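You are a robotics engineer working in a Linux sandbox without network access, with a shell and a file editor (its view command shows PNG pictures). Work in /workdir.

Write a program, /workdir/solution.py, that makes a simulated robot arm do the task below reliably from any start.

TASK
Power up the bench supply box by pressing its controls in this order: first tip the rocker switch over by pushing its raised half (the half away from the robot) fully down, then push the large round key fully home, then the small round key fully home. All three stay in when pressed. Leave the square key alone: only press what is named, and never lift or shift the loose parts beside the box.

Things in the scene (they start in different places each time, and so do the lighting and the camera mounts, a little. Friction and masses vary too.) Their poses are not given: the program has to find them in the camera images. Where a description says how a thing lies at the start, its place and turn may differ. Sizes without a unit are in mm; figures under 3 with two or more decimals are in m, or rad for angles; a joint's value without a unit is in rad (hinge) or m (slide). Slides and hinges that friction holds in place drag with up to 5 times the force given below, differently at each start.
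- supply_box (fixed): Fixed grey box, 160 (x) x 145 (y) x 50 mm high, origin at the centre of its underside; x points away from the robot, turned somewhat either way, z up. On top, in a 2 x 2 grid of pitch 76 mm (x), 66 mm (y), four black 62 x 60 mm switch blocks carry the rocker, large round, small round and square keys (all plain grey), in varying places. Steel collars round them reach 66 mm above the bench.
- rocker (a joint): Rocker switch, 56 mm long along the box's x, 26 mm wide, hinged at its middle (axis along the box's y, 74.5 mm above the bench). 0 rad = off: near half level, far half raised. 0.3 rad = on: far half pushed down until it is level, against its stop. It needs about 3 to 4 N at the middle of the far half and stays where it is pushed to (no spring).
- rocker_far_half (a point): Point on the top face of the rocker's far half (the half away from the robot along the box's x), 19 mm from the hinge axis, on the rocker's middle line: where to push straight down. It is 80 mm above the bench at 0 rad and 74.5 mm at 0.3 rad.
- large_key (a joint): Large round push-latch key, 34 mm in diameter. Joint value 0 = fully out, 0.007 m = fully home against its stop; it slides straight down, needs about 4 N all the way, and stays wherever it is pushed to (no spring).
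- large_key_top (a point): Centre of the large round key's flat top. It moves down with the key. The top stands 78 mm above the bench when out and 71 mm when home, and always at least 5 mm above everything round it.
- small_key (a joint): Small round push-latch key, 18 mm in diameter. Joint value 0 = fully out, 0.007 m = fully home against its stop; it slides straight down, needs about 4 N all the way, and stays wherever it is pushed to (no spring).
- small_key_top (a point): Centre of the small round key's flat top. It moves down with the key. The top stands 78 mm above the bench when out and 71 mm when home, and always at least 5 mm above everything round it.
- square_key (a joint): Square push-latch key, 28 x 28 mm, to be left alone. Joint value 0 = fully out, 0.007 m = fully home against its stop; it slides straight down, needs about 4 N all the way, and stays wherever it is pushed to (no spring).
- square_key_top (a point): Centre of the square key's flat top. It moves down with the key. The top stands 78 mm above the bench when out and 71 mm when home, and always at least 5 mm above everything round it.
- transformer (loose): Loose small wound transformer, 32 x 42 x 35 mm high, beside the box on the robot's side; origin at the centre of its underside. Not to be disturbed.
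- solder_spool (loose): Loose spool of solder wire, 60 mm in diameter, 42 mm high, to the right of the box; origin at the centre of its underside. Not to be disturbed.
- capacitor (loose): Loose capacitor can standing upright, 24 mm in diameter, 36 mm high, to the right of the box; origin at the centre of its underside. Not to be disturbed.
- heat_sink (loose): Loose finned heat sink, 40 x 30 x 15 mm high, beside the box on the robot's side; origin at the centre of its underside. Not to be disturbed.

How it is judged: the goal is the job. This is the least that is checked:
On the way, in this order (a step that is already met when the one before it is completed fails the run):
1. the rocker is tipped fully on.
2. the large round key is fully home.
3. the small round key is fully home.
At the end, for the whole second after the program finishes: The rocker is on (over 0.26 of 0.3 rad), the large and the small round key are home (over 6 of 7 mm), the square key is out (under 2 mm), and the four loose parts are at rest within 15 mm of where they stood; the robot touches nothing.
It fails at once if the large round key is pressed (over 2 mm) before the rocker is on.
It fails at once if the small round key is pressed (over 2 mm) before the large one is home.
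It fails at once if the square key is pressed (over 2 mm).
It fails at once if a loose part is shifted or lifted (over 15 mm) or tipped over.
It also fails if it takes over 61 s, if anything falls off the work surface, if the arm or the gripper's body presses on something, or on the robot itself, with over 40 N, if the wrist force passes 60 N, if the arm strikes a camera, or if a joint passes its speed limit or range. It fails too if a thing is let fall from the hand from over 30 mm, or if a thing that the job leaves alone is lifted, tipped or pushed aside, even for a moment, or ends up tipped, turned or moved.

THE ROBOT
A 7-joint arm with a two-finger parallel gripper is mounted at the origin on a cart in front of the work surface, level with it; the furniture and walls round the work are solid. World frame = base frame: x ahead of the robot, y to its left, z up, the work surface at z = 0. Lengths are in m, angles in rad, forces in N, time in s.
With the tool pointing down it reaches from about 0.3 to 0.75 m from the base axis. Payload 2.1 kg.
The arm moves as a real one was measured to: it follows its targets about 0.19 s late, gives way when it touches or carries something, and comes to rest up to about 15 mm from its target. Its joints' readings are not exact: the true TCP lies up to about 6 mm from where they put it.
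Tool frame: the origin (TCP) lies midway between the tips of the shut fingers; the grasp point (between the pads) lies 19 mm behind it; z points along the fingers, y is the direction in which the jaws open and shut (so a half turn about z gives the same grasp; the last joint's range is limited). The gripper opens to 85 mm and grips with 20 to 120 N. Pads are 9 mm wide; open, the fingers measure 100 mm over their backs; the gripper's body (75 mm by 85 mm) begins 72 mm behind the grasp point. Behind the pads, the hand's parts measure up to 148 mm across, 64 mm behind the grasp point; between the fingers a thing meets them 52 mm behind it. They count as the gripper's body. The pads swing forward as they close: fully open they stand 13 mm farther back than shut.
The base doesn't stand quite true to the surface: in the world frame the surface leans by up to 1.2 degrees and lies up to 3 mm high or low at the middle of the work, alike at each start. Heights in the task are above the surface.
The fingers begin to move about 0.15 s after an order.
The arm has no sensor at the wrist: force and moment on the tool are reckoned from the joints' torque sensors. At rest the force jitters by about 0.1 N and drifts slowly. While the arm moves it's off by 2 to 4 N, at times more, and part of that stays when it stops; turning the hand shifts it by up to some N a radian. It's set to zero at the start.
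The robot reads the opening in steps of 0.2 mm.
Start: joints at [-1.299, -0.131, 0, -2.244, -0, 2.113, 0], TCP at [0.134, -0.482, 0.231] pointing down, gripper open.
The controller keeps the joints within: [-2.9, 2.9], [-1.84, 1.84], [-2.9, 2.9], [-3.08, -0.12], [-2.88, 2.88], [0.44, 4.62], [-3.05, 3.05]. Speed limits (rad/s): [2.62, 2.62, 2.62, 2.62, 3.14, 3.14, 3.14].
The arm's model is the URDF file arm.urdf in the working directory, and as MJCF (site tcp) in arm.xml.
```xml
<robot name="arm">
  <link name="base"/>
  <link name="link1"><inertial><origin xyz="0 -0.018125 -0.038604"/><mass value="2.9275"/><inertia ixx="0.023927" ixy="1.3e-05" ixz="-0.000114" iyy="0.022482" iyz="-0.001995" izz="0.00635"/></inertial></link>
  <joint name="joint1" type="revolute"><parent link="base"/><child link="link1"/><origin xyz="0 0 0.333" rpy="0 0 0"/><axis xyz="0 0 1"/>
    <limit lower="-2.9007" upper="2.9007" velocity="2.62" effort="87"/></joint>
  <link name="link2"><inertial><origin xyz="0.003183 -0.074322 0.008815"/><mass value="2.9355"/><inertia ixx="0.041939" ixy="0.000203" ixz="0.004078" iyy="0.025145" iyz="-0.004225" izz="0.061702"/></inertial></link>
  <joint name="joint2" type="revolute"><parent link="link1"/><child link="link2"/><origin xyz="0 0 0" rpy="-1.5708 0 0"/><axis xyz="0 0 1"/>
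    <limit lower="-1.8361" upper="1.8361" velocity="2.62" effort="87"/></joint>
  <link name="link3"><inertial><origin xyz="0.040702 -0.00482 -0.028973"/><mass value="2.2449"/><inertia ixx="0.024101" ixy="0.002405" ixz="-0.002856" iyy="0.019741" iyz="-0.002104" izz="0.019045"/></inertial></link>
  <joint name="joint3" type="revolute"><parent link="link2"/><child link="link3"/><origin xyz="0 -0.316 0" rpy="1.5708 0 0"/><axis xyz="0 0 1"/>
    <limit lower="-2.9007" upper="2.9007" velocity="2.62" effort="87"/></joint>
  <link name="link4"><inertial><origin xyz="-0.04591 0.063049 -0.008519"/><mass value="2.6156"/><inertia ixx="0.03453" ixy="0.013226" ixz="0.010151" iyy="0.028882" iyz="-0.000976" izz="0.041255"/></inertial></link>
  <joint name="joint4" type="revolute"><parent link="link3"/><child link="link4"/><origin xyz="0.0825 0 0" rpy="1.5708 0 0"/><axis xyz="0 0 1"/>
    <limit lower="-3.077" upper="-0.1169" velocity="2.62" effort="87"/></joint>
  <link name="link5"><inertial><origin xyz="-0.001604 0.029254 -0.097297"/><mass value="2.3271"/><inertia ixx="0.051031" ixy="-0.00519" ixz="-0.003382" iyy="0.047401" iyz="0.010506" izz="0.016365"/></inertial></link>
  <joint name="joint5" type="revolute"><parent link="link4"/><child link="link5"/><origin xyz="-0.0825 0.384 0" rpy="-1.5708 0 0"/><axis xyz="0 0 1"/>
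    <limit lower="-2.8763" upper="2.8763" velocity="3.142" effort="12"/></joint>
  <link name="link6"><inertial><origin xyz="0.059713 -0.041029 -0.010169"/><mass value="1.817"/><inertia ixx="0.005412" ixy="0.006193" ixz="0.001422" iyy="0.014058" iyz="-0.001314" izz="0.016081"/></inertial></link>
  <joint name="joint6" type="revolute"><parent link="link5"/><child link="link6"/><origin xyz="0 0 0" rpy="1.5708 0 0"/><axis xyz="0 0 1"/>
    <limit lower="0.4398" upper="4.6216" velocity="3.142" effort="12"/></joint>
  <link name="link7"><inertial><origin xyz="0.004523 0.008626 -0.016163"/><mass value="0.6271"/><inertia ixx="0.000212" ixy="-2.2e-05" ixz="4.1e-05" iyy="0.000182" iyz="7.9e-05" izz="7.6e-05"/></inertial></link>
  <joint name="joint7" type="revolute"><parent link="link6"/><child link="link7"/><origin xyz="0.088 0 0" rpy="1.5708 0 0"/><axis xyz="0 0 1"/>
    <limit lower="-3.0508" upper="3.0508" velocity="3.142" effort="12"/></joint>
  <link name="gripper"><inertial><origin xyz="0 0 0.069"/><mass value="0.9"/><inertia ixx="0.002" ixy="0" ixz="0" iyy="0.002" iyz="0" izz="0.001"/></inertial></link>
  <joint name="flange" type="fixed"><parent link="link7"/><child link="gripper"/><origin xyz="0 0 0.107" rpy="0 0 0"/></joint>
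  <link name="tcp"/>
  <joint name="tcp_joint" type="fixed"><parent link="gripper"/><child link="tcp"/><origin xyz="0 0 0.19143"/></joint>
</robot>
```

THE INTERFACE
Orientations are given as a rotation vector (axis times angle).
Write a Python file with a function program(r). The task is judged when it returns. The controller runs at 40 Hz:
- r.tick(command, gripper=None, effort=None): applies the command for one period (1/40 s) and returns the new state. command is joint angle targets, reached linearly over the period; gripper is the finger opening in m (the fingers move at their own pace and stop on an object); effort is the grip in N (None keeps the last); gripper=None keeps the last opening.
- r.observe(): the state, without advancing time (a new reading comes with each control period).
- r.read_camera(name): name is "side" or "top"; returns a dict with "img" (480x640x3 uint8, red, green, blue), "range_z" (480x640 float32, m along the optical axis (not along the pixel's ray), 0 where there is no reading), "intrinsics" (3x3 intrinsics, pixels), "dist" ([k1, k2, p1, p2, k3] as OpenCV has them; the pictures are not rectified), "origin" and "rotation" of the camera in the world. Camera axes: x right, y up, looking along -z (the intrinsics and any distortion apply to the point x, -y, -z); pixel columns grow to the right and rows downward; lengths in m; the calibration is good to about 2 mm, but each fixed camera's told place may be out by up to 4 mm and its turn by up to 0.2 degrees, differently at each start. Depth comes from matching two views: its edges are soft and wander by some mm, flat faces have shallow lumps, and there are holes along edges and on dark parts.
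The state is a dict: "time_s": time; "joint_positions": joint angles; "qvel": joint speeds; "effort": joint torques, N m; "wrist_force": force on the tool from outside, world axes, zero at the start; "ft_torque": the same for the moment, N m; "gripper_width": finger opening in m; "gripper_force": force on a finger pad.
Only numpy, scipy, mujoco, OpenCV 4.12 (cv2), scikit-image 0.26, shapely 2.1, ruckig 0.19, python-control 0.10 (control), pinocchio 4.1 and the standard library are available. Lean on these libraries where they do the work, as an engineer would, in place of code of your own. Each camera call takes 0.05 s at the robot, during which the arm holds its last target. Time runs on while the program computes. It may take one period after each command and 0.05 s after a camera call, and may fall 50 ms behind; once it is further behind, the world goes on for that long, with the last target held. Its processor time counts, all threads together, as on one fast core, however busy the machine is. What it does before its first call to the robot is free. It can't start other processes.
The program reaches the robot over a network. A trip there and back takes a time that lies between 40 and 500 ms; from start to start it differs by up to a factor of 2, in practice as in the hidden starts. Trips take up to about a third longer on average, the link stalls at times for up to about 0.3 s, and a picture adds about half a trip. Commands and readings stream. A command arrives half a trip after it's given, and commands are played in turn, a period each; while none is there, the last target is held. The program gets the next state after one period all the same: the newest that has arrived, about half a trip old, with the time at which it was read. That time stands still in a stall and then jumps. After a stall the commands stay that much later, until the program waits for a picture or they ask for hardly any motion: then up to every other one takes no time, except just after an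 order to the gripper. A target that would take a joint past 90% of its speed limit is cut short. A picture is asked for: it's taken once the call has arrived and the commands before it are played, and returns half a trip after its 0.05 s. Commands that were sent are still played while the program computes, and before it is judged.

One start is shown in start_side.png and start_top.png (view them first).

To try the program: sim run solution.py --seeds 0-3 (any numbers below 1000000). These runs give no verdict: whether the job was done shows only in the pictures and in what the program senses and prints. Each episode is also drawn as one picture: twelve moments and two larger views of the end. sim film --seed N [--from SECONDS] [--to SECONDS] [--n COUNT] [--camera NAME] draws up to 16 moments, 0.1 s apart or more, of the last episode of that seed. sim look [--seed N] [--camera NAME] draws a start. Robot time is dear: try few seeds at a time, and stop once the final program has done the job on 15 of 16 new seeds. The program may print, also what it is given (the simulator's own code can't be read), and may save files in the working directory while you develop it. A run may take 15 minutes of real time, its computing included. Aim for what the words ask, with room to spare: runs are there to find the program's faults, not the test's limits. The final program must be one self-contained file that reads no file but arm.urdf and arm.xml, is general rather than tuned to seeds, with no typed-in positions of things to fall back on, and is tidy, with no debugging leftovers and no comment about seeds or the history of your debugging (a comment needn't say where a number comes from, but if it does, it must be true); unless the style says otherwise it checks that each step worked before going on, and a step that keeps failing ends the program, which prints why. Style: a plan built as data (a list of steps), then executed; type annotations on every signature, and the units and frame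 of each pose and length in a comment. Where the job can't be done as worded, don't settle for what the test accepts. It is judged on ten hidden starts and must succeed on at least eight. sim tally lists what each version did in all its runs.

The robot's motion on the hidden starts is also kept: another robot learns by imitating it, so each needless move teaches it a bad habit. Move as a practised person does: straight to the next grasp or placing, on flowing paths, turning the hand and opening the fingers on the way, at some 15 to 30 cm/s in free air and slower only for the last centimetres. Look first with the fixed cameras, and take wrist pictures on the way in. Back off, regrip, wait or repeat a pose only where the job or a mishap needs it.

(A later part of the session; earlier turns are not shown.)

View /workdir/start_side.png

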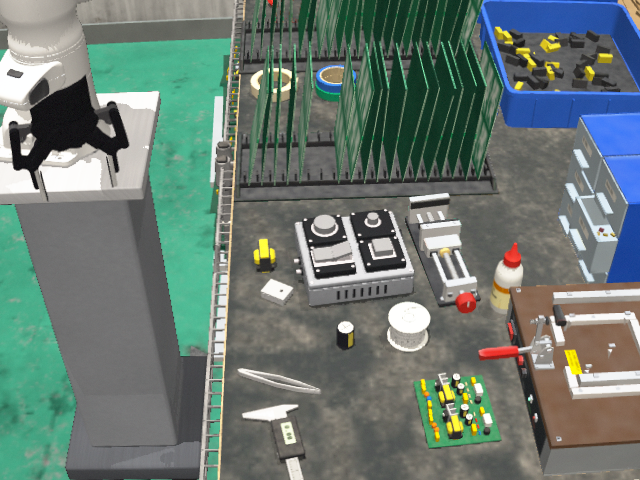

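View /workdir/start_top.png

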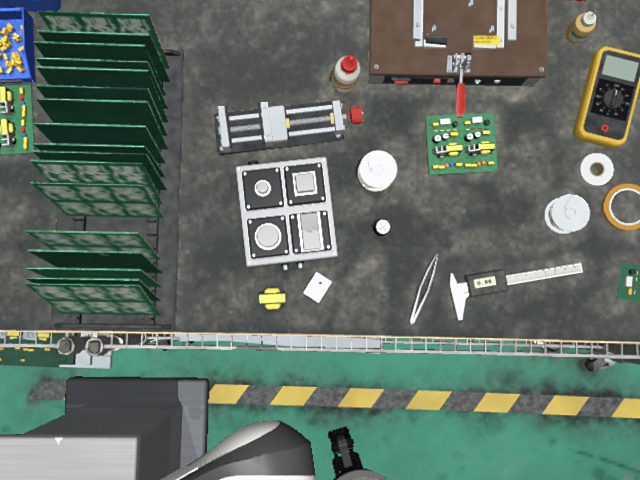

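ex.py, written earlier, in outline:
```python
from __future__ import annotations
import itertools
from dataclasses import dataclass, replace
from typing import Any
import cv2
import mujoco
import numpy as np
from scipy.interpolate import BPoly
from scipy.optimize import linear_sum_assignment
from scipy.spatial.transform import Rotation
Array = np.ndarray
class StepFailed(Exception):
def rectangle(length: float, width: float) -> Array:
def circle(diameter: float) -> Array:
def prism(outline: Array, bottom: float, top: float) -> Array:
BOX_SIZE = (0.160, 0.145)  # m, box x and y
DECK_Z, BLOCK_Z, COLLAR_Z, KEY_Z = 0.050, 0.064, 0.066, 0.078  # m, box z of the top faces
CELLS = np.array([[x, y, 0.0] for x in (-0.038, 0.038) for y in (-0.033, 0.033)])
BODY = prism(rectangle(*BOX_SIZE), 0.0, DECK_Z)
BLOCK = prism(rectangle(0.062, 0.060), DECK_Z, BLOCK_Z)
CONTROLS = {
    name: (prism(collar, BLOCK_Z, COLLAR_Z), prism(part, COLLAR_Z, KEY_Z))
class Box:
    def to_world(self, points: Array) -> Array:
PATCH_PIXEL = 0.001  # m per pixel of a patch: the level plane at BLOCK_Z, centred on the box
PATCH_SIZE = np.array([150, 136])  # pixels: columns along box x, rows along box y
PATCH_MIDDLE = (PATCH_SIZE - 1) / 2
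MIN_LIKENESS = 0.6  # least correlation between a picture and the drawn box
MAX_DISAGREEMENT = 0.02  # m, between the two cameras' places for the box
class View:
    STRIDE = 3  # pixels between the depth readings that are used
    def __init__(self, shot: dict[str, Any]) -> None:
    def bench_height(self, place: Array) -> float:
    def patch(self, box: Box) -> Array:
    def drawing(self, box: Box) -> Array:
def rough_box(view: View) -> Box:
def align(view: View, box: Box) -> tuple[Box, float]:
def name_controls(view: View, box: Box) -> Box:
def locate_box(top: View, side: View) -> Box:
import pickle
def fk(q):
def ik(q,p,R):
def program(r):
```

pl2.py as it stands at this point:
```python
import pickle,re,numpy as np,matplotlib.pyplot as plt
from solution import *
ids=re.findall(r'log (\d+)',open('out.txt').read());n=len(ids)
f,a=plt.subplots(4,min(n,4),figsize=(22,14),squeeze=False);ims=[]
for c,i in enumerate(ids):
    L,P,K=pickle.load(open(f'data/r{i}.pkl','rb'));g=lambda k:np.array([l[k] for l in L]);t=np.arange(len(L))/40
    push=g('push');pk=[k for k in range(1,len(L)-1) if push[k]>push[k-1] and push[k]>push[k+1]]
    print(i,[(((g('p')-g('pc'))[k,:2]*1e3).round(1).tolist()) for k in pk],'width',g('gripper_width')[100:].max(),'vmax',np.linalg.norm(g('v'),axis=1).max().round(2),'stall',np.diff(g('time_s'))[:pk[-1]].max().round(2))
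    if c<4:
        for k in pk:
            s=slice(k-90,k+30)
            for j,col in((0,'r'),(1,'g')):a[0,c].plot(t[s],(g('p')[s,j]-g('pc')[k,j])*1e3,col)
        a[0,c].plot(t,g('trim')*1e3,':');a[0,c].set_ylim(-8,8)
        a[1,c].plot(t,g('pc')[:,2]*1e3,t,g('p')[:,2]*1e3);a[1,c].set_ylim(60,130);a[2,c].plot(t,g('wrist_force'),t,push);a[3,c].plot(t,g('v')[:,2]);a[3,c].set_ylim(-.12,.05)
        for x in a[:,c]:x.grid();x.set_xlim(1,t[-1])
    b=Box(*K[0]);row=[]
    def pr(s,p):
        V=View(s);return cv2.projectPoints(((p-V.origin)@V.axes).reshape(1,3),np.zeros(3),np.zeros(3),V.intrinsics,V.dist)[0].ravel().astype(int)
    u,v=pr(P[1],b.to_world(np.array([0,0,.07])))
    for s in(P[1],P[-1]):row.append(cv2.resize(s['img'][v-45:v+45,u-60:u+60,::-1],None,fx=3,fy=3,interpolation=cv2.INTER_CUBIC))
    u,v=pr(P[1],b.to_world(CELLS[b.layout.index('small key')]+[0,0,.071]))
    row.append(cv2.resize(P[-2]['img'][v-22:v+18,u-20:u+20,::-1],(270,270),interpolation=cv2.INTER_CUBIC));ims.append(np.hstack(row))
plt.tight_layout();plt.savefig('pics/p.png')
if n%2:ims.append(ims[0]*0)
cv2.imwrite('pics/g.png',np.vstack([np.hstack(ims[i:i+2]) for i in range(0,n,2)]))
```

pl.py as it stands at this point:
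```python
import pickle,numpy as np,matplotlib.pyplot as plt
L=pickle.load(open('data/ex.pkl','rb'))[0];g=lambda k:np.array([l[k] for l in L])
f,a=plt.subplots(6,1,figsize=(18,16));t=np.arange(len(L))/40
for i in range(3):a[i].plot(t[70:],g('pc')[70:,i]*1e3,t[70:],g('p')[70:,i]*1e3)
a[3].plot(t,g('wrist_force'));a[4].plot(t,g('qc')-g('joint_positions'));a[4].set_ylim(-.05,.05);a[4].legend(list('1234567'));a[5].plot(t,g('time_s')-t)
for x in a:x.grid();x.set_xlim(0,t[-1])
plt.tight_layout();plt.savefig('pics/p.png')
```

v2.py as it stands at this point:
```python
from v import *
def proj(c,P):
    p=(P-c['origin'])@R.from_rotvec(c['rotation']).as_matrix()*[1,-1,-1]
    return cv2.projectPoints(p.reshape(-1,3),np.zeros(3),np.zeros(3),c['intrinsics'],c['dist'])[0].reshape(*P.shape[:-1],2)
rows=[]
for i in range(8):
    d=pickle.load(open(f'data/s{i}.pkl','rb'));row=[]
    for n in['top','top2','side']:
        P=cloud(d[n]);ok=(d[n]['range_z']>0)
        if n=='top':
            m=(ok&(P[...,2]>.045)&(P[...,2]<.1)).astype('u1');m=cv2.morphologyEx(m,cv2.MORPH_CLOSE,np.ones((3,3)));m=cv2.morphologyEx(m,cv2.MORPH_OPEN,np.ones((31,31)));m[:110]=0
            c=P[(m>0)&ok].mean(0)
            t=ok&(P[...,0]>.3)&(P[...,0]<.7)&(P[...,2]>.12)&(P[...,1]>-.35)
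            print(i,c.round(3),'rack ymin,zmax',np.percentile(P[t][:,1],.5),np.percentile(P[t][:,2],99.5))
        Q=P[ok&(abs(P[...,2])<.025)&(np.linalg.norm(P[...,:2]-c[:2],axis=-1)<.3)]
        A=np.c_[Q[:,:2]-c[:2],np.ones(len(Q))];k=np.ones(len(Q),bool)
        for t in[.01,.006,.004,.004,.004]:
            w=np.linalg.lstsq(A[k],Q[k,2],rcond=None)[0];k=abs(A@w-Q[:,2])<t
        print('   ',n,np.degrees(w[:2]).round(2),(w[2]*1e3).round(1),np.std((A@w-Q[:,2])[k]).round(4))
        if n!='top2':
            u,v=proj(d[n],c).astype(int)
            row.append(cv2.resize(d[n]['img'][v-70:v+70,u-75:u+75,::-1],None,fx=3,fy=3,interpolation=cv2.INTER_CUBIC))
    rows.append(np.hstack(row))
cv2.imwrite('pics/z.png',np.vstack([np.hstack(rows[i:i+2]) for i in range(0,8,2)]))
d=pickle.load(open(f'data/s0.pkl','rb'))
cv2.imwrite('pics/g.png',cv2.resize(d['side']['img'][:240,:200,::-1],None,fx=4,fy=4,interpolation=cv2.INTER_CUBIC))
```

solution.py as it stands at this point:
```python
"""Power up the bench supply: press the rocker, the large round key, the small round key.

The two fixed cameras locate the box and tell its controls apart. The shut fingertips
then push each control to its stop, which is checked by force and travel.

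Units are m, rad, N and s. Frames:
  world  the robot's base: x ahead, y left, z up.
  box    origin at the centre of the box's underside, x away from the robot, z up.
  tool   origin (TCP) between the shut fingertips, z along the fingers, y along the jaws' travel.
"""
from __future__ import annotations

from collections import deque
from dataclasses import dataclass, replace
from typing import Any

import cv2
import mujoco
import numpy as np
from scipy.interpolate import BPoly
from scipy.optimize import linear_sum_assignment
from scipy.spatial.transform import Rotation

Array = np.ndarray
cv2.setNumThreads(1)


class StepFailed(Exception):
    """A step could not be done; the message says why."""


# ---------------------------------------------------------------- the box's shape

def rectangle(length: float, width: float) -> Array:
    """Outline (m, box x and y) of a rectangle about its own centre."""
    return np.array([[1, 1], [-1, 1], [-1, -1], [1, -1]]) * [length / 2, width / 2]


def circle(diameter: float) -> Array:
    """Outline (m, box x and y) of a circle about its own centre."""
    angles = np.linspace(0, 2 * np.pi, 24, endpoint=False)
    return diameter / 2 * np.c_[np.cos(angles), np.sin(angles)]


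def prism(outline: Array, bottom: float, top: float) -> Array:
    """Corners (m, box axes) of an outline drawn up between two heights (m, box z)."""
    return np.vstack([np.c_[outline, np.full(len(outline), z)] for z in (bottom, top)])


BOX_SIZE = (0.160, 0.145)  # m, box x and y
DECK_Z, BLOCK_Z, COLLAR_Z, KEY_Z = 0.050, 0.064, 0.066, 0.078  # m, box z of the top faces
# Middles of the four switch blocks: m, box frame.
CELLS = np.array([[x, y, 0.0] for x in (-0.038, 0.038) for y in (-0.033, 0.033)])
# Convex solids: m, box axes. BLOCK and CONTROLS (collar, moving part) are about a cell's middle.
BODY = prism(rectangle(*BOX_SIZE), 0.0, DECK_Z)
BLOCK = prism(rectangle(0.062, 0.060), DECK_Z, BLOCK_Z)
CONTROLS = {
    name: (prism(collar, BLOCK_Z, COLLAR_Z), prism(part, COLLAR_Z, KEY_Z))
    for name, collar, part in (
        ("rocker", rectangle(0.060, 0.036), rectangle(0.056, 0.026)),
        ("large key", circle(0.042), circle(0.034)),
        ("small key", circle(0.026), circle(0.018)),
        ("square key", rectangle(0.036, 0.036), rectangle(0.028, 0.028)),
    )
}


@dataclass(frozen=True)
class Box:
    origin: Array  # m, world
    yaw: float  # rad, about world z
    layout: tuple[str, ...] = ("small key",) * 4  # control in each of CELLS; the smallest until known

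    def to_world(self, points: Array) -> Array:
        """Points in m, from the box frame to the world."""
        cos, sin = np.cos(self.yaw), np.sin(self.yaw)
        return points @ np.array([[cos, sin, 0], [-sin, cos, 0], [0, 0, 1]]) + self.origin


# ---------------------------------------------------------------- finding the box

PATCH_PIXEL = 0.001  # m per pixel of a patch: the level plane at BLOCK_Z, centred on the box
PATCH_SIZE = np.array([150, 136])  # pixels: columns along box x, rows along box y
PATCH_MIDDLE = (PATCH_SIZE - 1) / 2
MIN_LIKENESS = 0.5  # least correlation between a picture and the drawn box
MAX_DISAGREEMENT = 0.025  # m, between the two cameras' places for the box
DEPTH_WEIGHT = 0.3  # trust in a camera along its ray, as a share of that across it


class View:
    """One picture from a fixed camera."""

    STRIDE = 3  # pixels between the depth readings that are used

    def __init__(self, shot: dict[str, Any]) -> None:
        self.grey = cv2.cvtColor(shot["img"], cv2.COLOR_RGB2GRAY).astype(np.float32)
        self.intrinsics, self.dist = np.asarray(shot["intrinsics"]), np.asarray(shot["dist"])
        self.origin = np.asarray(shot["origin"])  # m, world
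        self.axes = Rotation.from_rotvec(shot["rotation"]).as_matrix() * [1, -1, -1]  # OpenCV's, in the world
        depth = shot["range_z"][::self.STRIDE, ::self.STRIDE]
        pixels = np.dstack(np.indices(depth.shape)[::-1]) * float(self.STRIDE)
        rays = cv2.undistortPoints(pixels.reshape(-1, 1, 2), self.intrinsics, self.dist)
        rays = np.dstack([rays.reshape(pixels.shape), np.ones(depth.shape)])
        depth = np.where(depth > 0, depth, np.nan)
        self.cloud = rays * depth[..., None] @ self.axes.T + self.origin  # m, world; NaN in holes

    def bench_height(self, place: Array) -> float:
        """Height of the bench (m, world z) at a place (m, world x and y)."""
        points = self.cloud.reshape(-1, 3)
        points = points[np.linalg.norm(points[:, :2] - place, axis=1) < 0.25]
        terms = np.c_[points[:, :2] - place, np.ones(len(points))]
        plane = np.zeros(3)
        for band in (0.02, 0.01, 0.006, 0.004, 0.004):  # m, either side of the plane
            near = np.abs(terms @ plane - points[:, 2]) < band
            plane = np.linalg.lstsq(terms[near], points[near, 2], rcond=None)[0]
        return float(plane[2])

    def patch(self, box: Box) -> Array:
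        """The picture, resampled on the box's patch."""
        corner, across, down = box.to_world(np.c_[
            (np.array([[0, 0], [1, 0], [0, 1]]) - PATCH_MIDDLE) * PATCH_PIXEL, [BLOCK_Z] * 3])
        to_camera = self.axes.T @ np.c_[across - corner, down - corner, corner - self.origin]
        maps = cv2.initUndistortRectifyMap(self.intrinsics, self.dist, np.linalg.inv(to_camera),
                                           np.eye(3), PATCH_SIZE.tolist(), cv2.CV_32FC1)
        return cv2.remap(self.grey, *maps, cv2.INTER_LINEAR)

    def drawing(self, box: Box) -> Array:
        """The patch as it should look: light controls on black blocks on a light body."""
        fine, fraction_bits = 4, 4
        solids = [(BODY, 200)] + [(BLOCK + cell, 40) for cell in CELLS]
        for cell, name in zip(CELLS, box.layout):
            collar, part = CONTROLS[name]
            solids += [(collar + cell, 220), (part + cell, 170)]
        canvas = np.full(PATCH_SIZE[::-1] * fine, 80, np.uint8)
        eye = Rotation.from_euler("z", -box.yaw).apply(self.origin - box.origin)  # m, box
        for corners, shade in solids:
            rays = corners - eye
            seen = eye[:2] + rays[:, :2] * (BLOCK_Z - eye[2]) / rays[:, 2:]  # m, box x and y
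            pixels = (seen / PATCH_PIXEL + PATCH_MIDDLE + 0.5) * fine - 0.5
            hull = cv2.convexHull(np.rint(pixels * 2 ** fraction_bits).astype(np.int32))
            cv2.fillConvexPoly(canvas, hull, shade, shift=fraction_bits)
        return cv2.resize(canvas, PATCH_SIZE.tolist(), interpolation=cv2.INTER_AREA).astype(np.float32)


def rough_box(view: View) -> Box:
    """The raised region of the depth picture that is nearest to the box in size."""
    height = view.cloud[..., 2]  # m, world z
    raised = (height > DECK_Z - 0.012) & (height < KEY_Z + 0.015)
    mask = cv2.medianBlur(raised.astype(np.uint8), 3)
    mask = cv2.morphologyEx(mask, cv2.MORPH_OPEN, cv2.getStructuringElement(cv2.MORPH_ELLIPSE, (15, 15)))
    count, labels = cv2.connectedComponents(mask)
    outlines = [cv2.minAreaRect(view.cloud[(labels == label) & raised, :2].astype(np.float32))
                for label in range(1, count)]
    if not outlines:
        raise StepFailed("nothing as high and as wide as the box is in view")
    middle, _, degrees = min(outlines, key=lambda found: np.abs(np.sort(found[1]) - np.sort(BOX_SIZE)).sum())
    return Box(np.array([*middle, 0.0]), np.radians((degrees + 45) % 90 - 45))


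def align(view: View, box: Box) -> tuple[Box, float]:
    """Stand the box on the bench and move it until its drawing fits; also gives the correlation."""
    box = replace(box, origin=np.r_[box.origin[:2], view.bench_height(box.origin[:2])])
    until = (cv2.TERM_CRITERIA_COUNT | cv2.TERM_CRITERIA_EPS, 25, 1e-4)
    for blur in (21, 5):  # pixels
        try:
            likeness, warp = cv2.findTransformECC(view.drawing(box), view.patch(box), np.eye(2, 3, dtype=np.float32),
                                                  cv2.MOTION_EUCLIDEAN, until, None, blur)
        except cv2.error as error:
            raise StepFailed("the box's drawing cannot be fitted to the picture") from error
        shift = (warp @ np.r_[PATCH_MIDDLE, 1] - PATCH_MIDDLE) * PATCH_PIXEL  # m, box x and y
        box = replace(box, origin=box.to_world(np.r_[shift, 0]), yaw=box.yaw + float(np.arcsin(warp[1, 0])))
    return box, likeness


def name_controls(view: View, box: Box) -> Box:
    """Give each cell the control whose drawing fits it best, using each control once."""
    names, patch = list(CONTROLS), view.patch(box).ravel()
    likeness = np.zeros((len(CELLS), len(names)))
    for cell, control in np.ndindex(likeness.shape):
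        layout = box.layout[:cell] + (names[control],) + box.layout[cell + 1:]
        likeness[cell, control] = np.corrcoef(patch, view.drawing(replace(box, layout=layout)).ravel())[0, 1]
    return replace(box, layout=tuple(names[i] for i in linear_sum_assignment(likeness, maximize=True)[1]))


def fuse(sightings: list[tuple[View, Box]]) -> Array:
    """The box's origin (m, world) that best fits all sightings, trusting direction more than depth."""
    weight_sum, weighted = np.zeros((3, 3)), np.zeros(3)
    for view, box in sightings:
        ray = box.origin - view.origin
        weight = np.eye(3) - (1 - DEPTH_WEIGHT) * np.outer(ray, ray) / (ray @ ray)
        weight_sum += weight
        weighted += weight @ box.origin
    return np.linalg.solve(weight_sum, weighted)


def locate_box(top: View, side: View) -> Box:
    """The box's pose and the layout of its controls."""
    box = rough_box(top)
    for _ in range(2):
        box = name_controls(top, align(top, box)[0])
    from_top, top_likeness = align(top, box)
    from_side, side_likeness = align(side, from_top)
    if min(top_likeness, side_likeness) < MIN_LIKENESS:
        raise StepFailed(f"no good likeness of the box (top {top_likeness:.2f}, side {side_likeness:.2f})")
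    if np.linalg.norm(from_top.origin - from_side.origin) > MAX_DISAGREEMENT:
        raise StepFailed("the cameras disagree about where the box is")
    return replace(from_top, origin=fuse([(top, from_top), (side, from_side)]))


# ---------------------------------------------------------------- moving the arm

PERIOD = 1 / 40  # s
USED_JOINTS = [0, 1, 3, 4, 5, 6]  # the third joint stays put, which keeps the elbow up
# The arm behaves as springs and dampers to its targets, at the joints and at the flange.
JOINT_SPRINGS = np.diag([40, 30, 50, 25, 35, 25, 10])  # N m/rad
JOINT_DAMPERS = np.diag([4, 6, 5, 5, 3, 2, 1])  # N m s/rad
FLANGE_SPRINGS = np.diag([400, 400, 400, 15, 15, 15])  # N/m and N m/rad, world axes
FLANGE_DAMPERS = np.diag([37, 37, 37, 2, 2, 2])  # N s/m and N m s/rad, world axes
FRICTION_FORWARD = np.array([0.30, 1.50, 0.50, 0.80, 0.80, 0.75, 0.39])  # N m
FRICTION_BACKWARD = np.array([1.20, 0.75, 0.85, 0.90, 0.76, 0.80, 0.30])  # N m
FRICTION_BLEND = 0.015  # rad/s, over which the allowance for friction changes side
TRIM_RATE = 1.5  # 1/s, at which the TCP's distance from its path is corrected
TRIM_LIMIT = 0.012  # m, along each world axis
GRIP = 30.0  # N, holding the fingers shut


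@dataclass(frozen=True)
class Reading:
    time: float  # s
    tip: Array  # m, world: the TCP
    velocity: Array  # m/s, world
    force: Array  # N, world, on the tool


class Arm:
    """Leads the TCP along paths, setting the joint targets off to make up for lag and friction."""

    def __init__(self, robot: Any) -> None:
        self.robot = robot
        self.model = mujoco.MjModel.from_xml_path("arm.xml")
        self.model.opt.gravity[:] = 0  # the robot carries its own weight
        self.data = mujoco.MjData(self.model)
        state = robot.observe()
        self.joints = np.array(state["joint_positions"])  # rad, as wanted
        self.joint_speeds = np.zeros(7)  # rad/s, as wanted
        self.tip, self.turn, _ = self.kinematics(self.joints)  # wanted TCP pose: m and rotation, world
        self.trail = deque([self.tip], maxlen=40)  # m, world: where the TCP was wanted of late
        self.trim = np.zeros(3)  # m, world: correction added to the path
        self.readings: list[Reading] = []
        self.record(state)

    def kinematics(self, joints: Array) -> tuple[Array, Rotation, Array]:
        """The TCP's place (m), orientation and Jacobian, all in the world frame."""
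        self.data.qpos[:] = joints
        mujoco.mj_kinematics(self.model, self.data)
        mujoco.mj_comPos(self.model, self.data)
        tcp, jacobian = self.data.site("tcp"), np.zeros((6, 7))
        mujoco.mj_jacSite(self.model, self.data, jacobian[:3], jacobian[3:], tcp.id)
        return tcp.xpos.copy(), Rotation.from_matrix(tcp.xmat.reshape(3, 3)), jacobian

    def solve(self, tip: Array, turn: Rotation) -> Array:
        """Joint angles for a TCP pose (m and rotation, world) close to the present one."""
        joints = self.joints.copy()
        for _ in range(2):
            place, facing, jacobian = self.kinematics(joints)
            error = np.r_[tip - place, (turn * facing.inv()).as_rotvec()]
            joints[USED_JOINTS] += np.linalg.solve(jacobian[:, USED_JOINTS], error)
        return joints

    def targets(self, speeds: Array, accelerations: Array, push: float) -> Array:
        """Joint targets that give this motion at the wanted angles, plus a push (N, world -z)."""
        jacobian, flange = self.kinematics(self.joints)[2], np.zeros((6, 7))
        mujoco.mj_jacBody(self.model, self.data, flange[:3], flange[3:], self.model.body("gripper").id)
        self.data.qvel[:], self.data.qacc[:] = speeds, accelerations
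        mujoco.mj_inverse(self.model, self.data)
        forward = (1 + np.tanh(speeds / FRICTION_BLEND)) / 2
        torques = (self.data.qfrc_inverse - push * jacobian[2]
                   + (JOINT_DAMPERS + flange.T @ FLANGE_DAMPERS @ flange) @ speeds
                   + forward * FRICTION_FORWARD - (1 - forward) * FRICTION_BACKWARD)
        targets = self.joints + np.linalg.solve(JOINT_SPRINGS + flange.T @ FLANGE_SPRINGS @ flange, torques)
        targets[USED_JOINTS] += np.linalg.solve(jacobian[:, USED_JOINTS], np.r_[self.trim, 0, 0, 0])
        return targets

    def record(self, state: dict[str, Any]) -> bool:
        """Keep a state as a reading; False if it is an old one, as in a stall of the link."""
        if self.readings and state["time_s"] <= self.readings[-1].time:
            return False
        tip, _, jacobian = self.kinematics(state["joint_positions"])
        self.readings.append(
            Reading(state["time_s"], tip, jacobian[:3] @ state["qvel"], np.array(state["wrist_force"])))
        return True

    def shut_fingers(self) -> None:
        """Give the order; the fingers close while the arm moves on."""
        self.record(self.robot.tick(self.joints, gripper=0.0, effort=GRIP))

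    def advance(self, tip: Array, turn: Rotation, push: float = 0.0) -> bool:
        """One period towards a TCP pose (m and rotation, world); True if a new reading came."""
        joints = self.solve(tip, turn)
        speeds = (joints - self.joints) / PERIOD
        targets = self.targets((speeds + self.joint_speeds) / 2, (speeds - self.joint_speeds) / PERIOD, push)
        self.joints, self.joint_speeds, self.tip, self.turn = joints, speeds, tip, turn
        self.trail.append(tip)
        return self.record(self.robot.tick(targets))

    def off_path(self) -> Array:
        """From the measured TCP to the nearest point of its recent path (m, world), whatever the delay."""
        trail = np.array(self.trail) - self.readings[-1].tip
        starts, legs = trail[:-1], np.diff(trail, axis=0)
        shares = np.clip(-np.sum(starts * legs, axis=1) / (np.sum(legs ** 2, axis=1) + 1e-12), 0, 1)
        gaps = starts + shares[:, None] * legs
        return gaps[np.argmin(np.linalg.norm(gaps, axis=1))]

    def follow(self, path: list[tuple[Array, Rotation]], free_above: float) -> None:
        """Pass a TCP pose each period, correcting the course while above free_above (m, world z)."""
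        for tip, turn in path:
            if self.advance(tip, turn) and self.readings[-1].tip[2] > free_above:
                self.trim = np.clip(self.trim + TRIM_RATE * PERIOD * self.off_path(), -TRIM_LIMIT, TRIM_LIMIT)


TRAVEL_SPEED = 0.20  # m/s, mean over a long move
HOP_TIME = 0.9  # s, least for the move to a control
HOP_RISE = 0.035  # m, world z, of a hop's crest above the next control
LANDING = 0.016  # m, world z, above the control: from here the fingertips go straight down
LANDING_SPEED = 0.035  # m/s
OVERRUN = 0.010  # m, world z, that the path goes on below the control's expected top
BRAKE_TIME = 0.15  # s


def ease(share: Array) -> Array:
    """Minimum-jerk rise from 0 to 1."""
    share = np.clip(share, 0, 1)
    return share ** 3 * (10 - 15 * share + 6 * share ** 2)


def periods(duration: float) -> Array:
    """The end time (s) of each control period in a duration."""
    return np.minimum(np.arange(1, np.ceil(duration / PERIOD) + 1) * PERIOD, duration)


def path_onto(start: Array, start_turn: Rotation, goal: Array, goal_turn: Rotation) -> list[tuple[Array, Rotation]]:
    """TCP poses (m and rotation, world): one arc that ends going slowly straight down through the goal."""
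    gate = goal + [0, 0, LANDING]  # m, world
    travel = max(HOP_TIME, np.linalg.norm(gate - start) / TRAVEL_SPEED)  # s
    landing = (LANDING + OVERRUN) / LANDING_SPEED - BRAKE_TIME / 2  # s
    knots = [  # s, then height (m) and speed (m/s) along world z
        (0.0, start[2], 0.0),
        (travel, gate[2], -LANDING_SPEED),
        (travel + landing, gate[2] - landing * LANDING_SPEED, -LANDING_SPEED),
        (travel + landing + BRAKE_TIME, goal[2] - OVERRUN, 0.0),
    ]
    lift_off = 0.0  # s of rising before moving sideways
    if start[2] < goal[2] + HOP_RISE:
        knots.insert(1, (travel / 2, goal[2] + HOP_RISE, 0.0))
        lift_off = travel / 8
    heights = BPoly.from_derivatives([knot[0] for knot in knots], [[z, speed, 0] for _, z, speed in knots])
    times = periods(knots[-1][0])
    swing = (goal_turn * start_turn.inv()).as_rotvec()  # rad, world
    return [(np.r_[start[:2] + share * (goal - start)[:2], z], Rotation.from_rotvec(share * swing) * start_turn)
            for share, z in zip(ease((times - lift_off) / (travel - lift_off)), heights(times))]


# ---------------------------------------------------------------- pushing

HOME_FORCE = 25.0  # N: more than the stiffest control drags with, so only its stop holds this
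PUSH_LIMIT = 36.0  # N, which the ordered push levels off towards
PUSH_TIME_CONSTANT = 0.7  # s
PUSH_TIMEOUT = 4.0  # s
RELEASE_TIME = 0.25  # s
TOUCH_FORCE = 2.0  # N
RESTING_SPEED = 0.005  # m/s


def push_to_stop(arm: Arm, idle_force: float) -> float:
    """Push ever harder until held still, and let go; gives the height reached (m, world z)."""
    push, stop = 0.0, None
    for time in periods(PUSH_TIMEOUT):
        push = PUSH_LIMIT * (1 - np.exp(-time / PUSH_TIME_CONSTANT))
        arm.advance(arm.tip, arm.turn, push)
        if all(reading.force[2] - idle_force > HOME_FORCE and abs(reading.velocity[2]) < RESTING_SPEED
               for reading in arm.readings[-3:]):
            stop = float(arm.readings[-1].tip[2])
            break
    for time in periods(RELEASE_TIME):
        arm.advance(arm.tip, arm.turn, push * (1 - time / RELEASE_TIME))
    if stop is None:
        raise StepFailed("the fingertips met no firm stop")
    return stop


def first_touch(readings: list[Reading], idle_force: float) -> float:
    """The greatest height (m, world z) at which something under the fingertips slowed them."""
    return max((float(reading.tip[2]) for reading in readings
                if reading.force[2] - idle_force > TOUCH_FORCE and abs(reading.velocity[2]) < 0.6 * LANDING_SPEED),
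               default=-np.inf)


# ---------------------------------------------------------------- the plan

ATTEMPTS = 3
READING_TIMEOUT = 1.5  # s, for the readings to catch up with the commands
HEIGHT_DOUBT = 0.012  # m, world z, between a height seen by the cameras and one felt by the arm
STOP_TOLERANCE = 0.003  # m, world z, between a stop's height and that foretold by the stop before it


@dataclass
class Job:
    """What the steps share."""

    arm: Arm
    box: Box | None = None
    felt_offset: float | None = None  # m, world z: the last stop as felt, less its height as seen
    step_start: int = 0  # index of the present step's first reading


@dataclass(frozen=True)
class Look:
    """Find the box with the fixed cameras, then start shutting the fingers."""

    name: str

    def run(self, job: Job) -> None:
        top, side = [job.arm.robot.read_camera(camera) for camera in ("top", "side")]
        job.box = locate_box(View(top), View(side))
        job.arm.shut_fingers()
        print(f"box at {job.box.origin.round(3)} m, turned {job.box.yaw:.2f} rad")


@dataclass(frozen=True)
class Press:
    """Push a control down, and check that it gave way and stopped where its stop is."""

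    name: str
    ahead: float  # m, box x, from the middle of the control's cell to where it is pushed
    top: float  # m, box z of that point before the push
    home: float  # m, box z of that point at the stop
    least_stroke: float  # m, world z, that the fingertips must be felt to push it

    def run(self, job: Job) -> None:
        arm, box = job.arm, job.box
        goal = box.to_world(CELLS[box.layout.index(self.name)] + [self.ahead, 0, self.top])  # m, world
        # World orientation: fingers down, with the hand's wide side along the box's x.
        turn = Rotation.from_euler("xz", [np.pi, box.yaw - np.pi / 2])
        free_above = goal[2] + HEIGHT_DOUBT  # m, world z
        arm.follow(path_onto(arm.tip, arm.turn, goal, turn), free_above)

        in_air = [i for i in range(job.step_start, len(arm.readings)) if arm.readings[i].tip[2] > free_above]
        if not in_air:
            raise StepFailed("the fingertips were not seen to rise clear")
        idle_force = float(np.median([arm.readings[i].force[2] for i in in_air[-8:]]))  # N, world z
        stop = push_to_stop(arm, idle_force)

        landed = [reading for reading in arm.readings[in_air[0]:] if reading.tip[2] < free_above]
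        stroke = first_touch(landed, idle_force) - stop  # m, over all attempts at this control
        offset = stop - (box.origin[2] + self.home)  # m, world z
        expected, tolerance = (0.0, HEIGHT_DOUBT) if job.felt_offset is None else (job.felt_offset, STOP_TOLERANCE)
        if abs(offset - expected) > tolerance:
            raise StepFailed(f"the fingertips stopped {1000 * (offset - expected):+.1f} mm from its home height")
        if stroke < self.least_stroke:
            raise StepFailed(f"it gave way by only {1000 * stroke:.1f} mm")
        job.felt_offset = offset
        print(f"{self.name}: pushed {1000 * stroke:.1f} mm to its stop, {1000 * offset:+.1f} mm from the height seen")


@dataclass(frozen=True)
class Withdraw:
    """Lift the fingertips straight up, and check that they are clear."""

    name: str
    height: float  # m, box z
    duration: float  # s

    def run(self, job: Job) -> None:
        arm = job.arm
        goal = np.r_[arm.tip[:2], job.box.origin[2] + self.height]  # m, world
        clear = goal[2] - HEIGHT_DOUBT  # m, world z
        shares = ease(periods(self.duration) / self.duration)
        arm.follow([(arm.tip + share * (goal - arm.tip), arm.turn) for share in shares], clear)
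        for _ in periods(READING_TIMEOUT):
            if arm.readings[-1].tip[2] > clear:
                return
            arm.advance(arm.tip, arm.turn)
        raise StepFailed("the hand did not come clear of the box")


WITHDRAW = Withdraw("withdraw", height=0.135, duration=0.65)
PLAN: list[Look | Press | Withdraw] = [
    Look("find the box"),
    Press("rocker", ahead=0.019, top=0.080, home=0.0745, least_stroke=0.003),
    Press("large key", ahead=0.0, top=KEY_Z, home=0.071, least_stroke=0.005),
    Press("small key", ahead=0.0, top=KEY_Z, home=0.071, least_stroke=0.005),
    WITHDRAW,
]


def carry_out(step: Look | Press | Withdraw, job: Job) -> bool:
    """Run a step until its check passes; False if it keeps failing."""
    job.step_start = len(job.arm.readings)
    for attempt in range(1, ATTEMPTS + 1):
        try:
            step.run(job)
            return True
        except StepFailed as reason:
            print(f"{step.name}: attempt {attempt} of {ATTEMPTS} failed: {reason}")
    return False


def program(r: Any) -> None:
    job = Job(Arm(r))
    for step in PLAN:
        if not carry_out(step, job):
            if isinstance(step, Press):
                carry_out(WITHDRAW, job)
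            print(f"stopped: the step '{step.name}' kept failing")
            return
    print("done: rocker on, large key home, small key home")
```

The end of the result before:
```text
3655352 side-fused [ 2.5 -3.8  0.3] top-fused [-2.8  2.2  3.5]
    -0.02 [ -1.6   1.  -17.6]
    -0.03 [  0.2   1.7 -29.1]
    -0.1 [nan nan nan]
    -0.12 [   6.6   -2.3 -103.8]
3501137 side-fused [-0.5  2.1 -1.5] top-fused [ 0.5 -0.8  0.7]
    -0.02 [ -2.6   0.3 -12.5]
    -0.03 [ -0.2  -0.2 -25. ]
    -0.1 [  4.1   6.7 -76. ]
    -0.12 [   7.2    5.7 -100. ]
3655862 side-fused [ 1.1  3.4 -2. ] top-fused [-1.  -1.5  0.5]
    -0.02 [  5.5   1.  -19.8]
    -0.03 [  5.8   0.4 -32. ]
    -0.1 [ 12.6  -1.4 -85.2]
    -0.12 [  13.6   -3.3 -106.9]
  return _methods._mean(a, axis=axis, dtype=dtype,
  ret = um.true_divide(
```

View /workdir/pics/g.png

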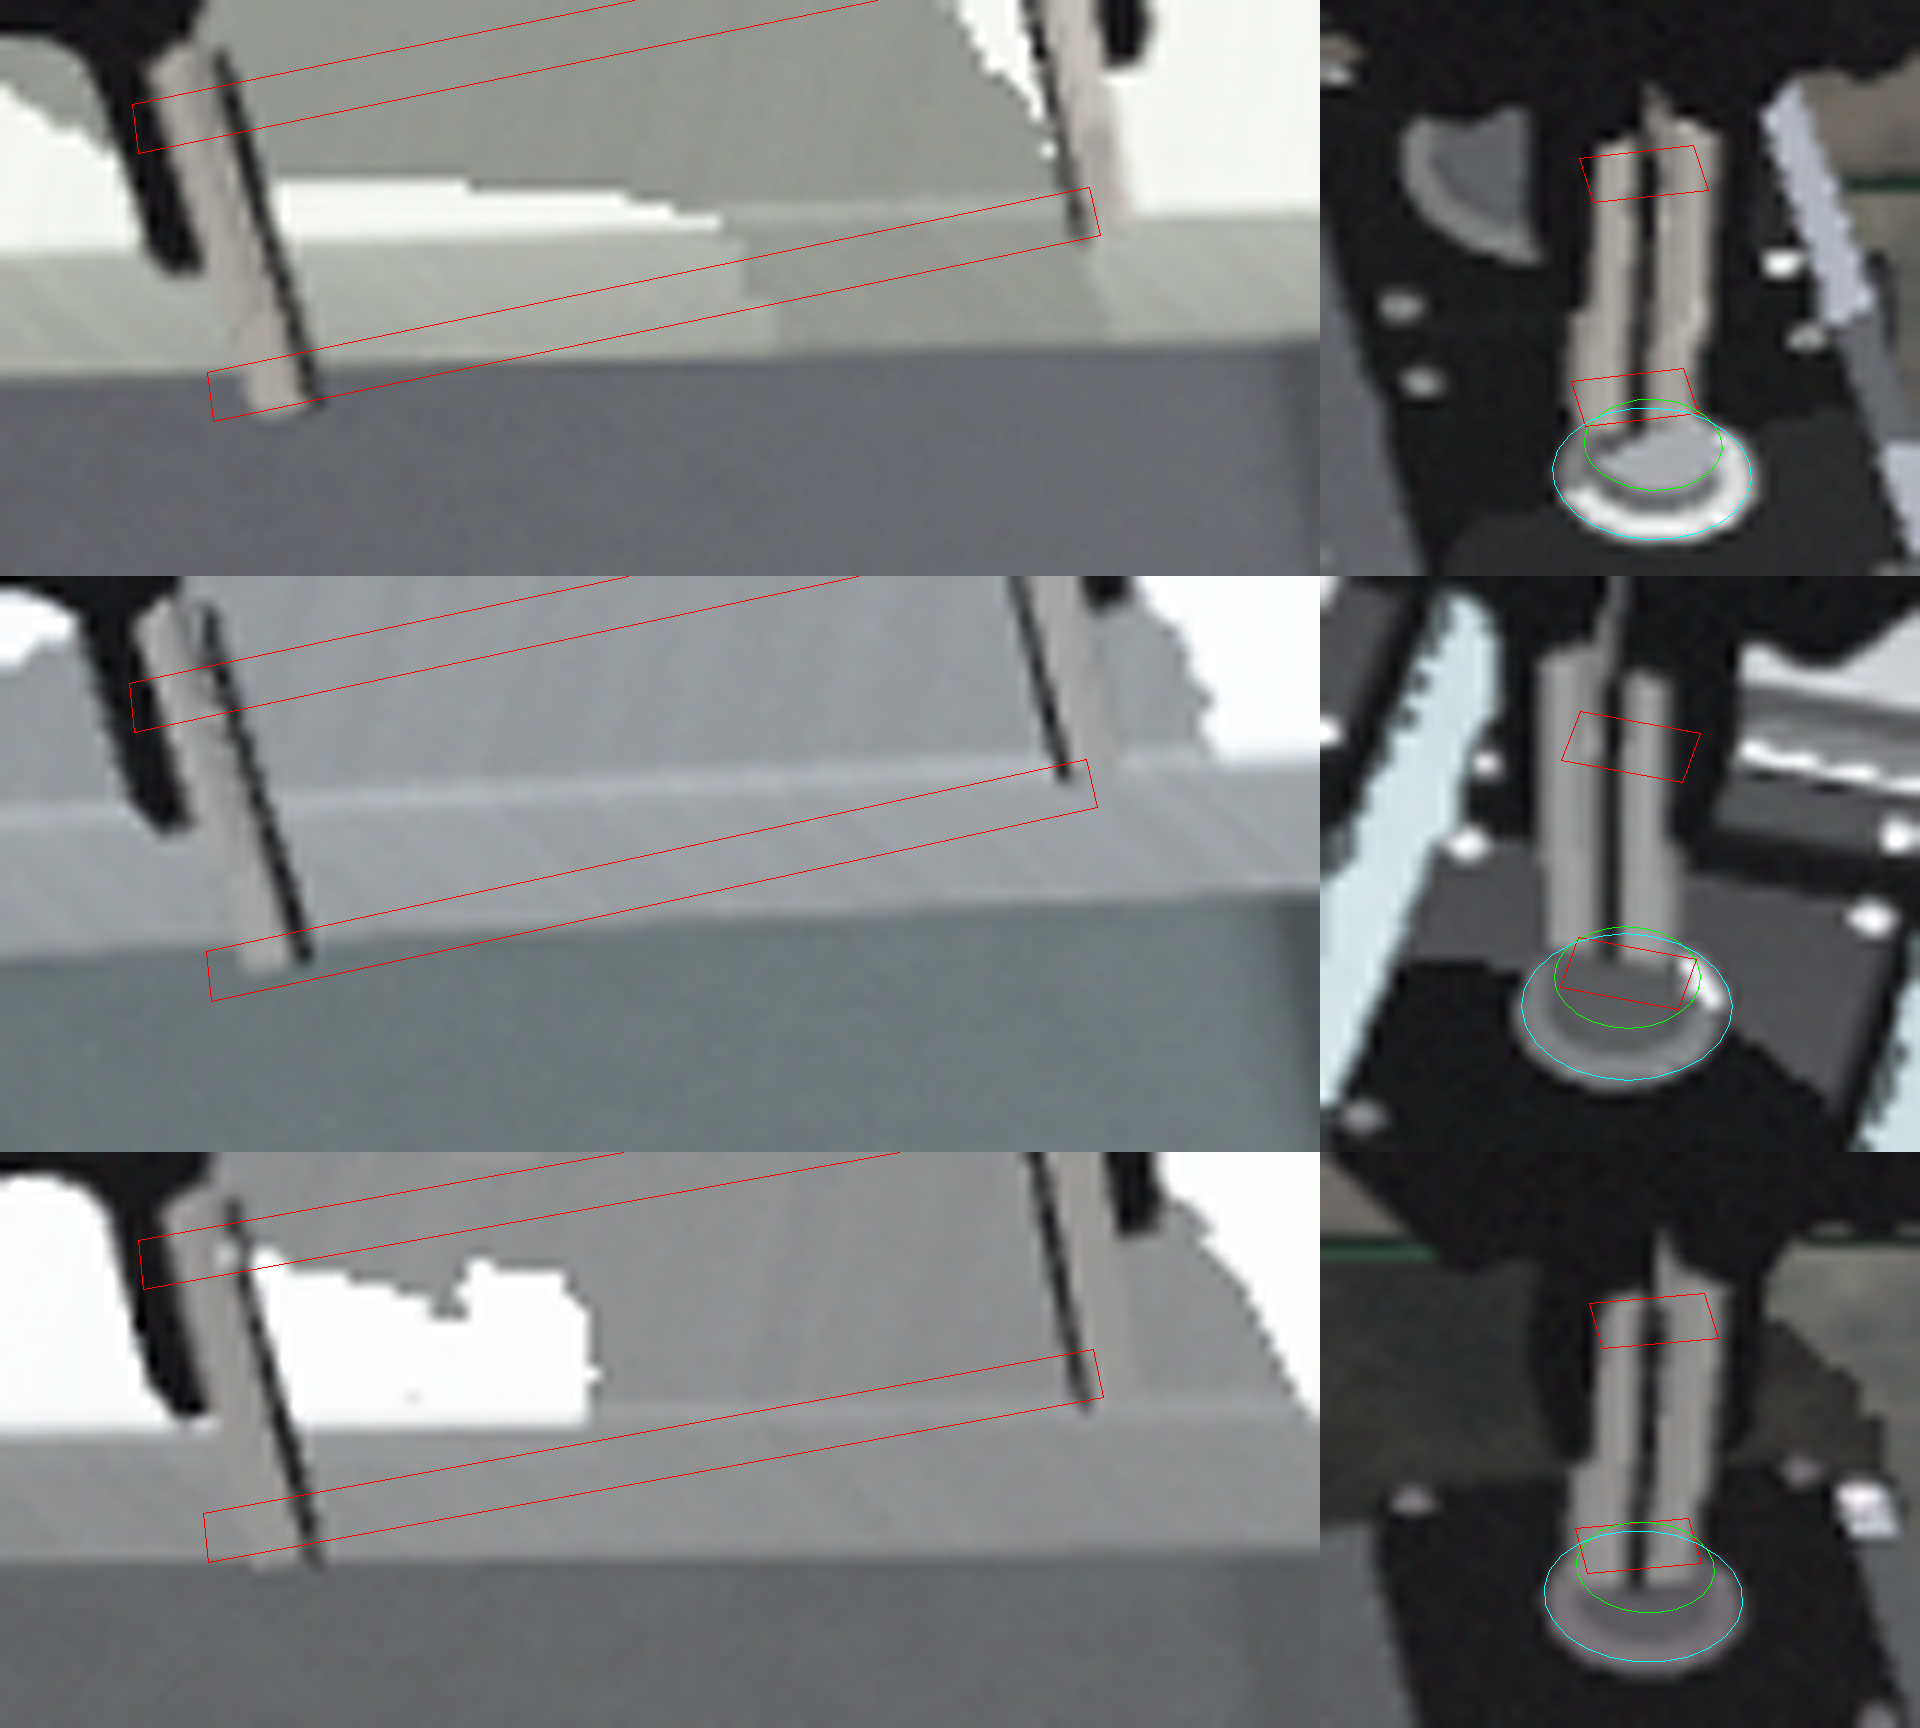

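```bash
cd /workdir; python - <<'E'
s=open('solution.py').read()
def rep(a,b):
    global s
    assert s.count(a)==1,a
    s=s.replace(a,b)
def between(a,b,new):
    global s
    i=s.index(a);j=s.index(b,i);s=s[:i]+new+s[j:]
rep('''then push each control to its stop, which is checked by force and travel.
''','''then push each control to its stop, which is checked by force and travel. While they rest
on the first stop, a side picture shows where they truly are, which corrects the later aims.
''')
between('    def patch(self','    def drawing','''    def resample(self, anchors: Array, size: Array) -> Array:
        """The picture on a flat grid whose pixels (0, 0), (1, 0), (0, 1) lie at the anchors (m, world)."""
        corner, across, down = anchors
        to_camera = self.axes.T @ np.c_[across - corner, down - corner, corner - self.origin]
        maps = cv2.initUndistortRectifyMap(self.intrinsics, self.dist, np.linalg.inv(to_camera),
                                           np.eye(3), size.tolist(), cv2.CV_32FC1)
        return cv2.remap(self.grey, *maps, cv2.INTER_LINEAR)

    def patch(self, box: Box) -> Array:
        """The picture, resampled on the box's patch."""
        anchors = np.c_[(ANCHOR_PIXELS - PATCH_MIDDLE) * PATCH_PIXEL, [BLOCK_Z] * 3]  # m, box
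        return self.resample(box.to_world(anchors), PATCH_SIZE)

''')
rep("PATCH_PIXEL = 0.001","ANCHOR_PIXELS = np.array([[0, 0], [1, 0], [0, 1]])\nPATCH_PIXEL = 0.001")
rep("(part + cell, 170)]","(part + cell, 110), (part[part[:, 2] == KEY_Z] + cell, 170)]")
rep('''-> Box:
    """The box's pose and the layout of its controls."""''','''-> tuple[Box, Box]:
    """The box as both cameras together place it, and as the side camera alone does."""''')
rep("(side, from_side)]))\n",'''(side, from_side)])), from_side


# ---------------------------------------------------------------- finding the fingertips

PAD_FACE = 0.0045  # m, tool x, of the pads' edge that faces the side camera
PAD_PIXEL = 0.0005  # m per pixel on that face
PAD_WINDOW = np.array([[-0.011, -0.056], [0.011, 0.003]])  # m, tool y and z: corners of the pads' drawing
PAD_SEARCH = 0.016  # m, tool y and z, either way
MIN_PAD_LIKENESS = 0.7


def pad_drawing() -> tuple[Array, Array]:
    """The shut pads, light with a dark seam, in the black fingers; and a mask without the background."""
    y, z = np.meshgrid(*(np.arange(low, high + PAD_PIXEL / 2, PAD_PIXEL) for low, high in PAD_WINDOW.T))  # m, tool
    within = np.abs(y) < 0.0078
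    pads = within & (np.abs(y) > 0.0012) & (z > -0.0488)
    shades = np.where(z > PAD_PIXEL / 2, 110, np.where(pads, 150, 20)).astype(np.float32)
    return cv2.GaussianBlur(shades, (0, 0), 1.5), (within | (z < -0.024)).astype(np.uint8)


def sight_fingertips(view: View, tip: Array, turn: Rotation, height: float) -> Array | None:
    """Where the view shows the TCP (m, world), or None if it is not made out.

    tip (m) and turn are its rough pose in the world; height (m, world z) is that of the face it rests on.
    """
    low, high = PAD_WINDOW[0] - PAD_SEARCH, PAD_WINDOW[1] + PAD_SEARCH  # m, tool y and z
    anchors = tip + turn.apply(np.c_[[PAD_FACE] * 3, low + ANCHOR_PIXELS * PAD_PIXEL])  # m, world
    picture = view.resample(anchors, np.rint((high - low) / PAD_PIXEL).astype(int) + 1)
    drawing, mask = pad_drawing()
    scores = cv2.matchTemplate(picture, drawing, cv2.TM_CCOEFF_NORMED, mask=mask)
    _, likeness, _, best = cv2.minMaxLoc(np.nan_to_num(scores, posinf=0.0))
    if likeness < MIN_PAD_LIKENESS:
        return None
    ray = tip + turn.apply(np.r_[PAD_FACE, np.array(best) * PAD_PIXEL - PAD_SEARCH]) - view.origin  # m, world
    return view.origin + ray * (height - view.origin[2]) / ray[2] - turn.apply([PAD_FACE, 0, 0])
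''')
rep("    tip: Array  # m, world: the TCP\n","    tip: Array  # m, world: the TCP\n    turn: Rotation  # of the tool, in the world\n")
rep('tip, _, jacobian = self.kinematics(state','tip, turn, jacobian = self.kinematics(state')
rep('Reading(state["time_s"], tip, ','Reading(state["time_s"], tip, turn, ')
rep("TRAVEL_SPEED = 0.20","TRAVEL_SPEED = 0.165")
rep("PUSH_TIME_CONSTANT = 0.7  # s","PUSH_RATE = 28.0  # N/s, at first")
rep("TOUCH_FORCE = 2.0  # N\n","LONGEST_STROKE = 0.010  # m, world z, that any control can give way by\n")
between("def push_to_stop","# ---------------------------------------------------------------- the plan",'''def push_to_stop(arm: Arm, idle_force: float) -> Reading | None:
    """Push ever harder until held still; gives the reading there, or None if nothing firm is met."""
    for time in periods(PUSH_TIMEOUT):
        arm.advance(arm.tip, arm.turn, PUSH_LIMIT * np.tanh(time * PUSH_RATE / PUSH_LIMIT))
        if all(reading.force[2] - idle_force > HOME_FORCE and abs(reading.velocity[2]) < RESTING_SPEED
               for reading in arm.readings[-3:]):
            return arm.readings[-1]
    return None


def release(arm: Arm) -> None:
    """Ease the push off."""
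    for push in arm.push * (1 - periods(RELEASE_TIME) / RELEASE_TIME):
        arm.advance(arm.tip, arm.turn, push)


def felt_stroke(readings: list[Reading], stop: Reading) -> float:
    """How far above the stop (m, world z) the fingertips were first slowed on their way down."""
    rises = [float(reading.tip[2] - stop.tip[2]) for reading in readings
             if abs(reading.velocity[2]) < 0.75 * LANDING_SPEED]
    return max(rise for rise in rises if rise < LONGEST_STROKE)


''')
rep("        self.trail = deque","        self.push = 0.0  # N, world -z, as wanted\n        self.trail = deque")
rep("self.tip, self.turn = joints, speeds, tip, turn","self.tip, self.turn, self.push = joints, speeds, tip, turn, push")
rep("    box: Box | None = None\n","""    box: Box | None = None
    side_box: Box | None = None  # the box as the side camera alone places it
    aim_shift: Array | None = None  # m, world: added to a place on the box to bring the true TCP there
""")
rep("job.box = locate_box","job.box, job.side_box = locate_box")
rep("        # World orientation: fingers","        if job.aim_shift is not None:\n            goal += job.aim_shift\n        # World orientation: fingers")
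between("        stop = push_to_stop(arm, idle_force)","        expected, tol",'''        stop = push_to_stop(arm, idle_force)
        try:
            if stop is None:
                raise StepFailed("the fingertips met no firm stop")
            self.check(job, stop, felt_stroke(arm.readings[in_air[0]:], stop))
            if job.aim_shift is None:
                self.correct_aim(job, stop)
        finally:
            release(arm)

    def correct_aim(self, job: Job, stop: Reading) -> None:
        """Compare where on the box the joints put the resting fingertips with where the side camera sees them."""
        view = View(job.arm.robot.read_camera("side"))
        seen = sight_fingertips(view, stop.tip, stop.turn, job.side_box.origin[2] + self.home)  # m, world
        if seen is None:
            print(f"{self.name}: fingertips not made out, aim left as it is")
            return
        job.aim_shift = ((stop.tip - job.box.origin) - (seen - job.side_box.origin)) * [1, 1, 0]
        print(f"aim shifted by {(1000 * job.aim_shift[:2]).round(1)} mm")

    def check(self, job: Job, stop: Reading, stroke: float) -> None:
        """Fail unless the stop's height and the stroke (m, world z, over all attempts) are the control's."""
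        offset = float(stop.tip[2] - job.box.origin[2] - self.home)  # m, world z
''')
rep("        if job.aim_shift is not None:\n            goal += job.aim_shift\n","        if job.aim_shift is not None:\n            goal[:2] += job.aim_shift\n        if job.felt_offset is not None:\n            goal[2] += job.felt_offset\n")
rep("job.side_box.origin)) * [1, 1, 0]","job.side_box.origin))[:2]")
rep("job.aim_shift[:2]).round","job.aim_shift).round")
rep("# m, world: added to a place","# m, world x and y: added to a place")
open('solution.py','w').write(s)
E
cat > t2.py <<'E'
import pickle,re,solution
from solution import *
from ex import fk
np.set_printoptions(precision=1,suppress=True)
mm=cv2.minMaxLoc
def m(x):r=mm(x);print('  like %.2f'%r[1],end=' ');return r
cv2.minMaxLoc=m
def one(T,S,pic,q,name,ah,h):
    b,bs=locate_box(View(T),View(S));p,R,_=fk(q);s=sight_fingertips(View(pic),p,R,bs.origin[2]+h)
    print(name,'off-centre',(s-bs.to_world(CELLS[b.layout.index(name)]+[ah,0,h]))*1e3,'shift',(p-b.origin-s+bs.origin)*1e3)
for i in re.findall(r'log (\d+)',open('out.txt').read()):
    L,P,K=pickle.load(open(f'data/r{i}.pkl','rb'));k=np.argmax(np.diff([l['time_s'] for l in L]))+1
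    one(P[0],P[1],P[-2],L[k]['joint_positions'],'small key',0,.071)
L,P,_,_=pickle.load(open('data/ex.pkl','rb'));d=pickle.load(open('data/s0.pkl','rb'))
one(d['top'],P[0],P[1],L[430]['joint_positions'],'rocker',.019,.0745);one(d['top'],P[0],P[2],L[855]['joint_positions'],'large key',0,.071)
E
python t2.py
```

```text
  like 0.91 small key off-centre [-1.7  9.2  0. ] shift [ 2.  -8.4  4.4]
  like 0.93 small key off-centre [-0.6  8.   0. ] shift [ 0.2 -7.1  0.3]
  like 0.91 small key off-centre [-1.3  2.2  0. ] shift [ 0.8 -3.4  5.5]
  like 0.96 rocker off-centre [-7.7  7.6  0. ] shift [ 2.2 -5.   0.8]
  like 0.96 large key off-centre [-4.8 11.8  0. ] shift [ 1.7 -5.8  1.3]
```

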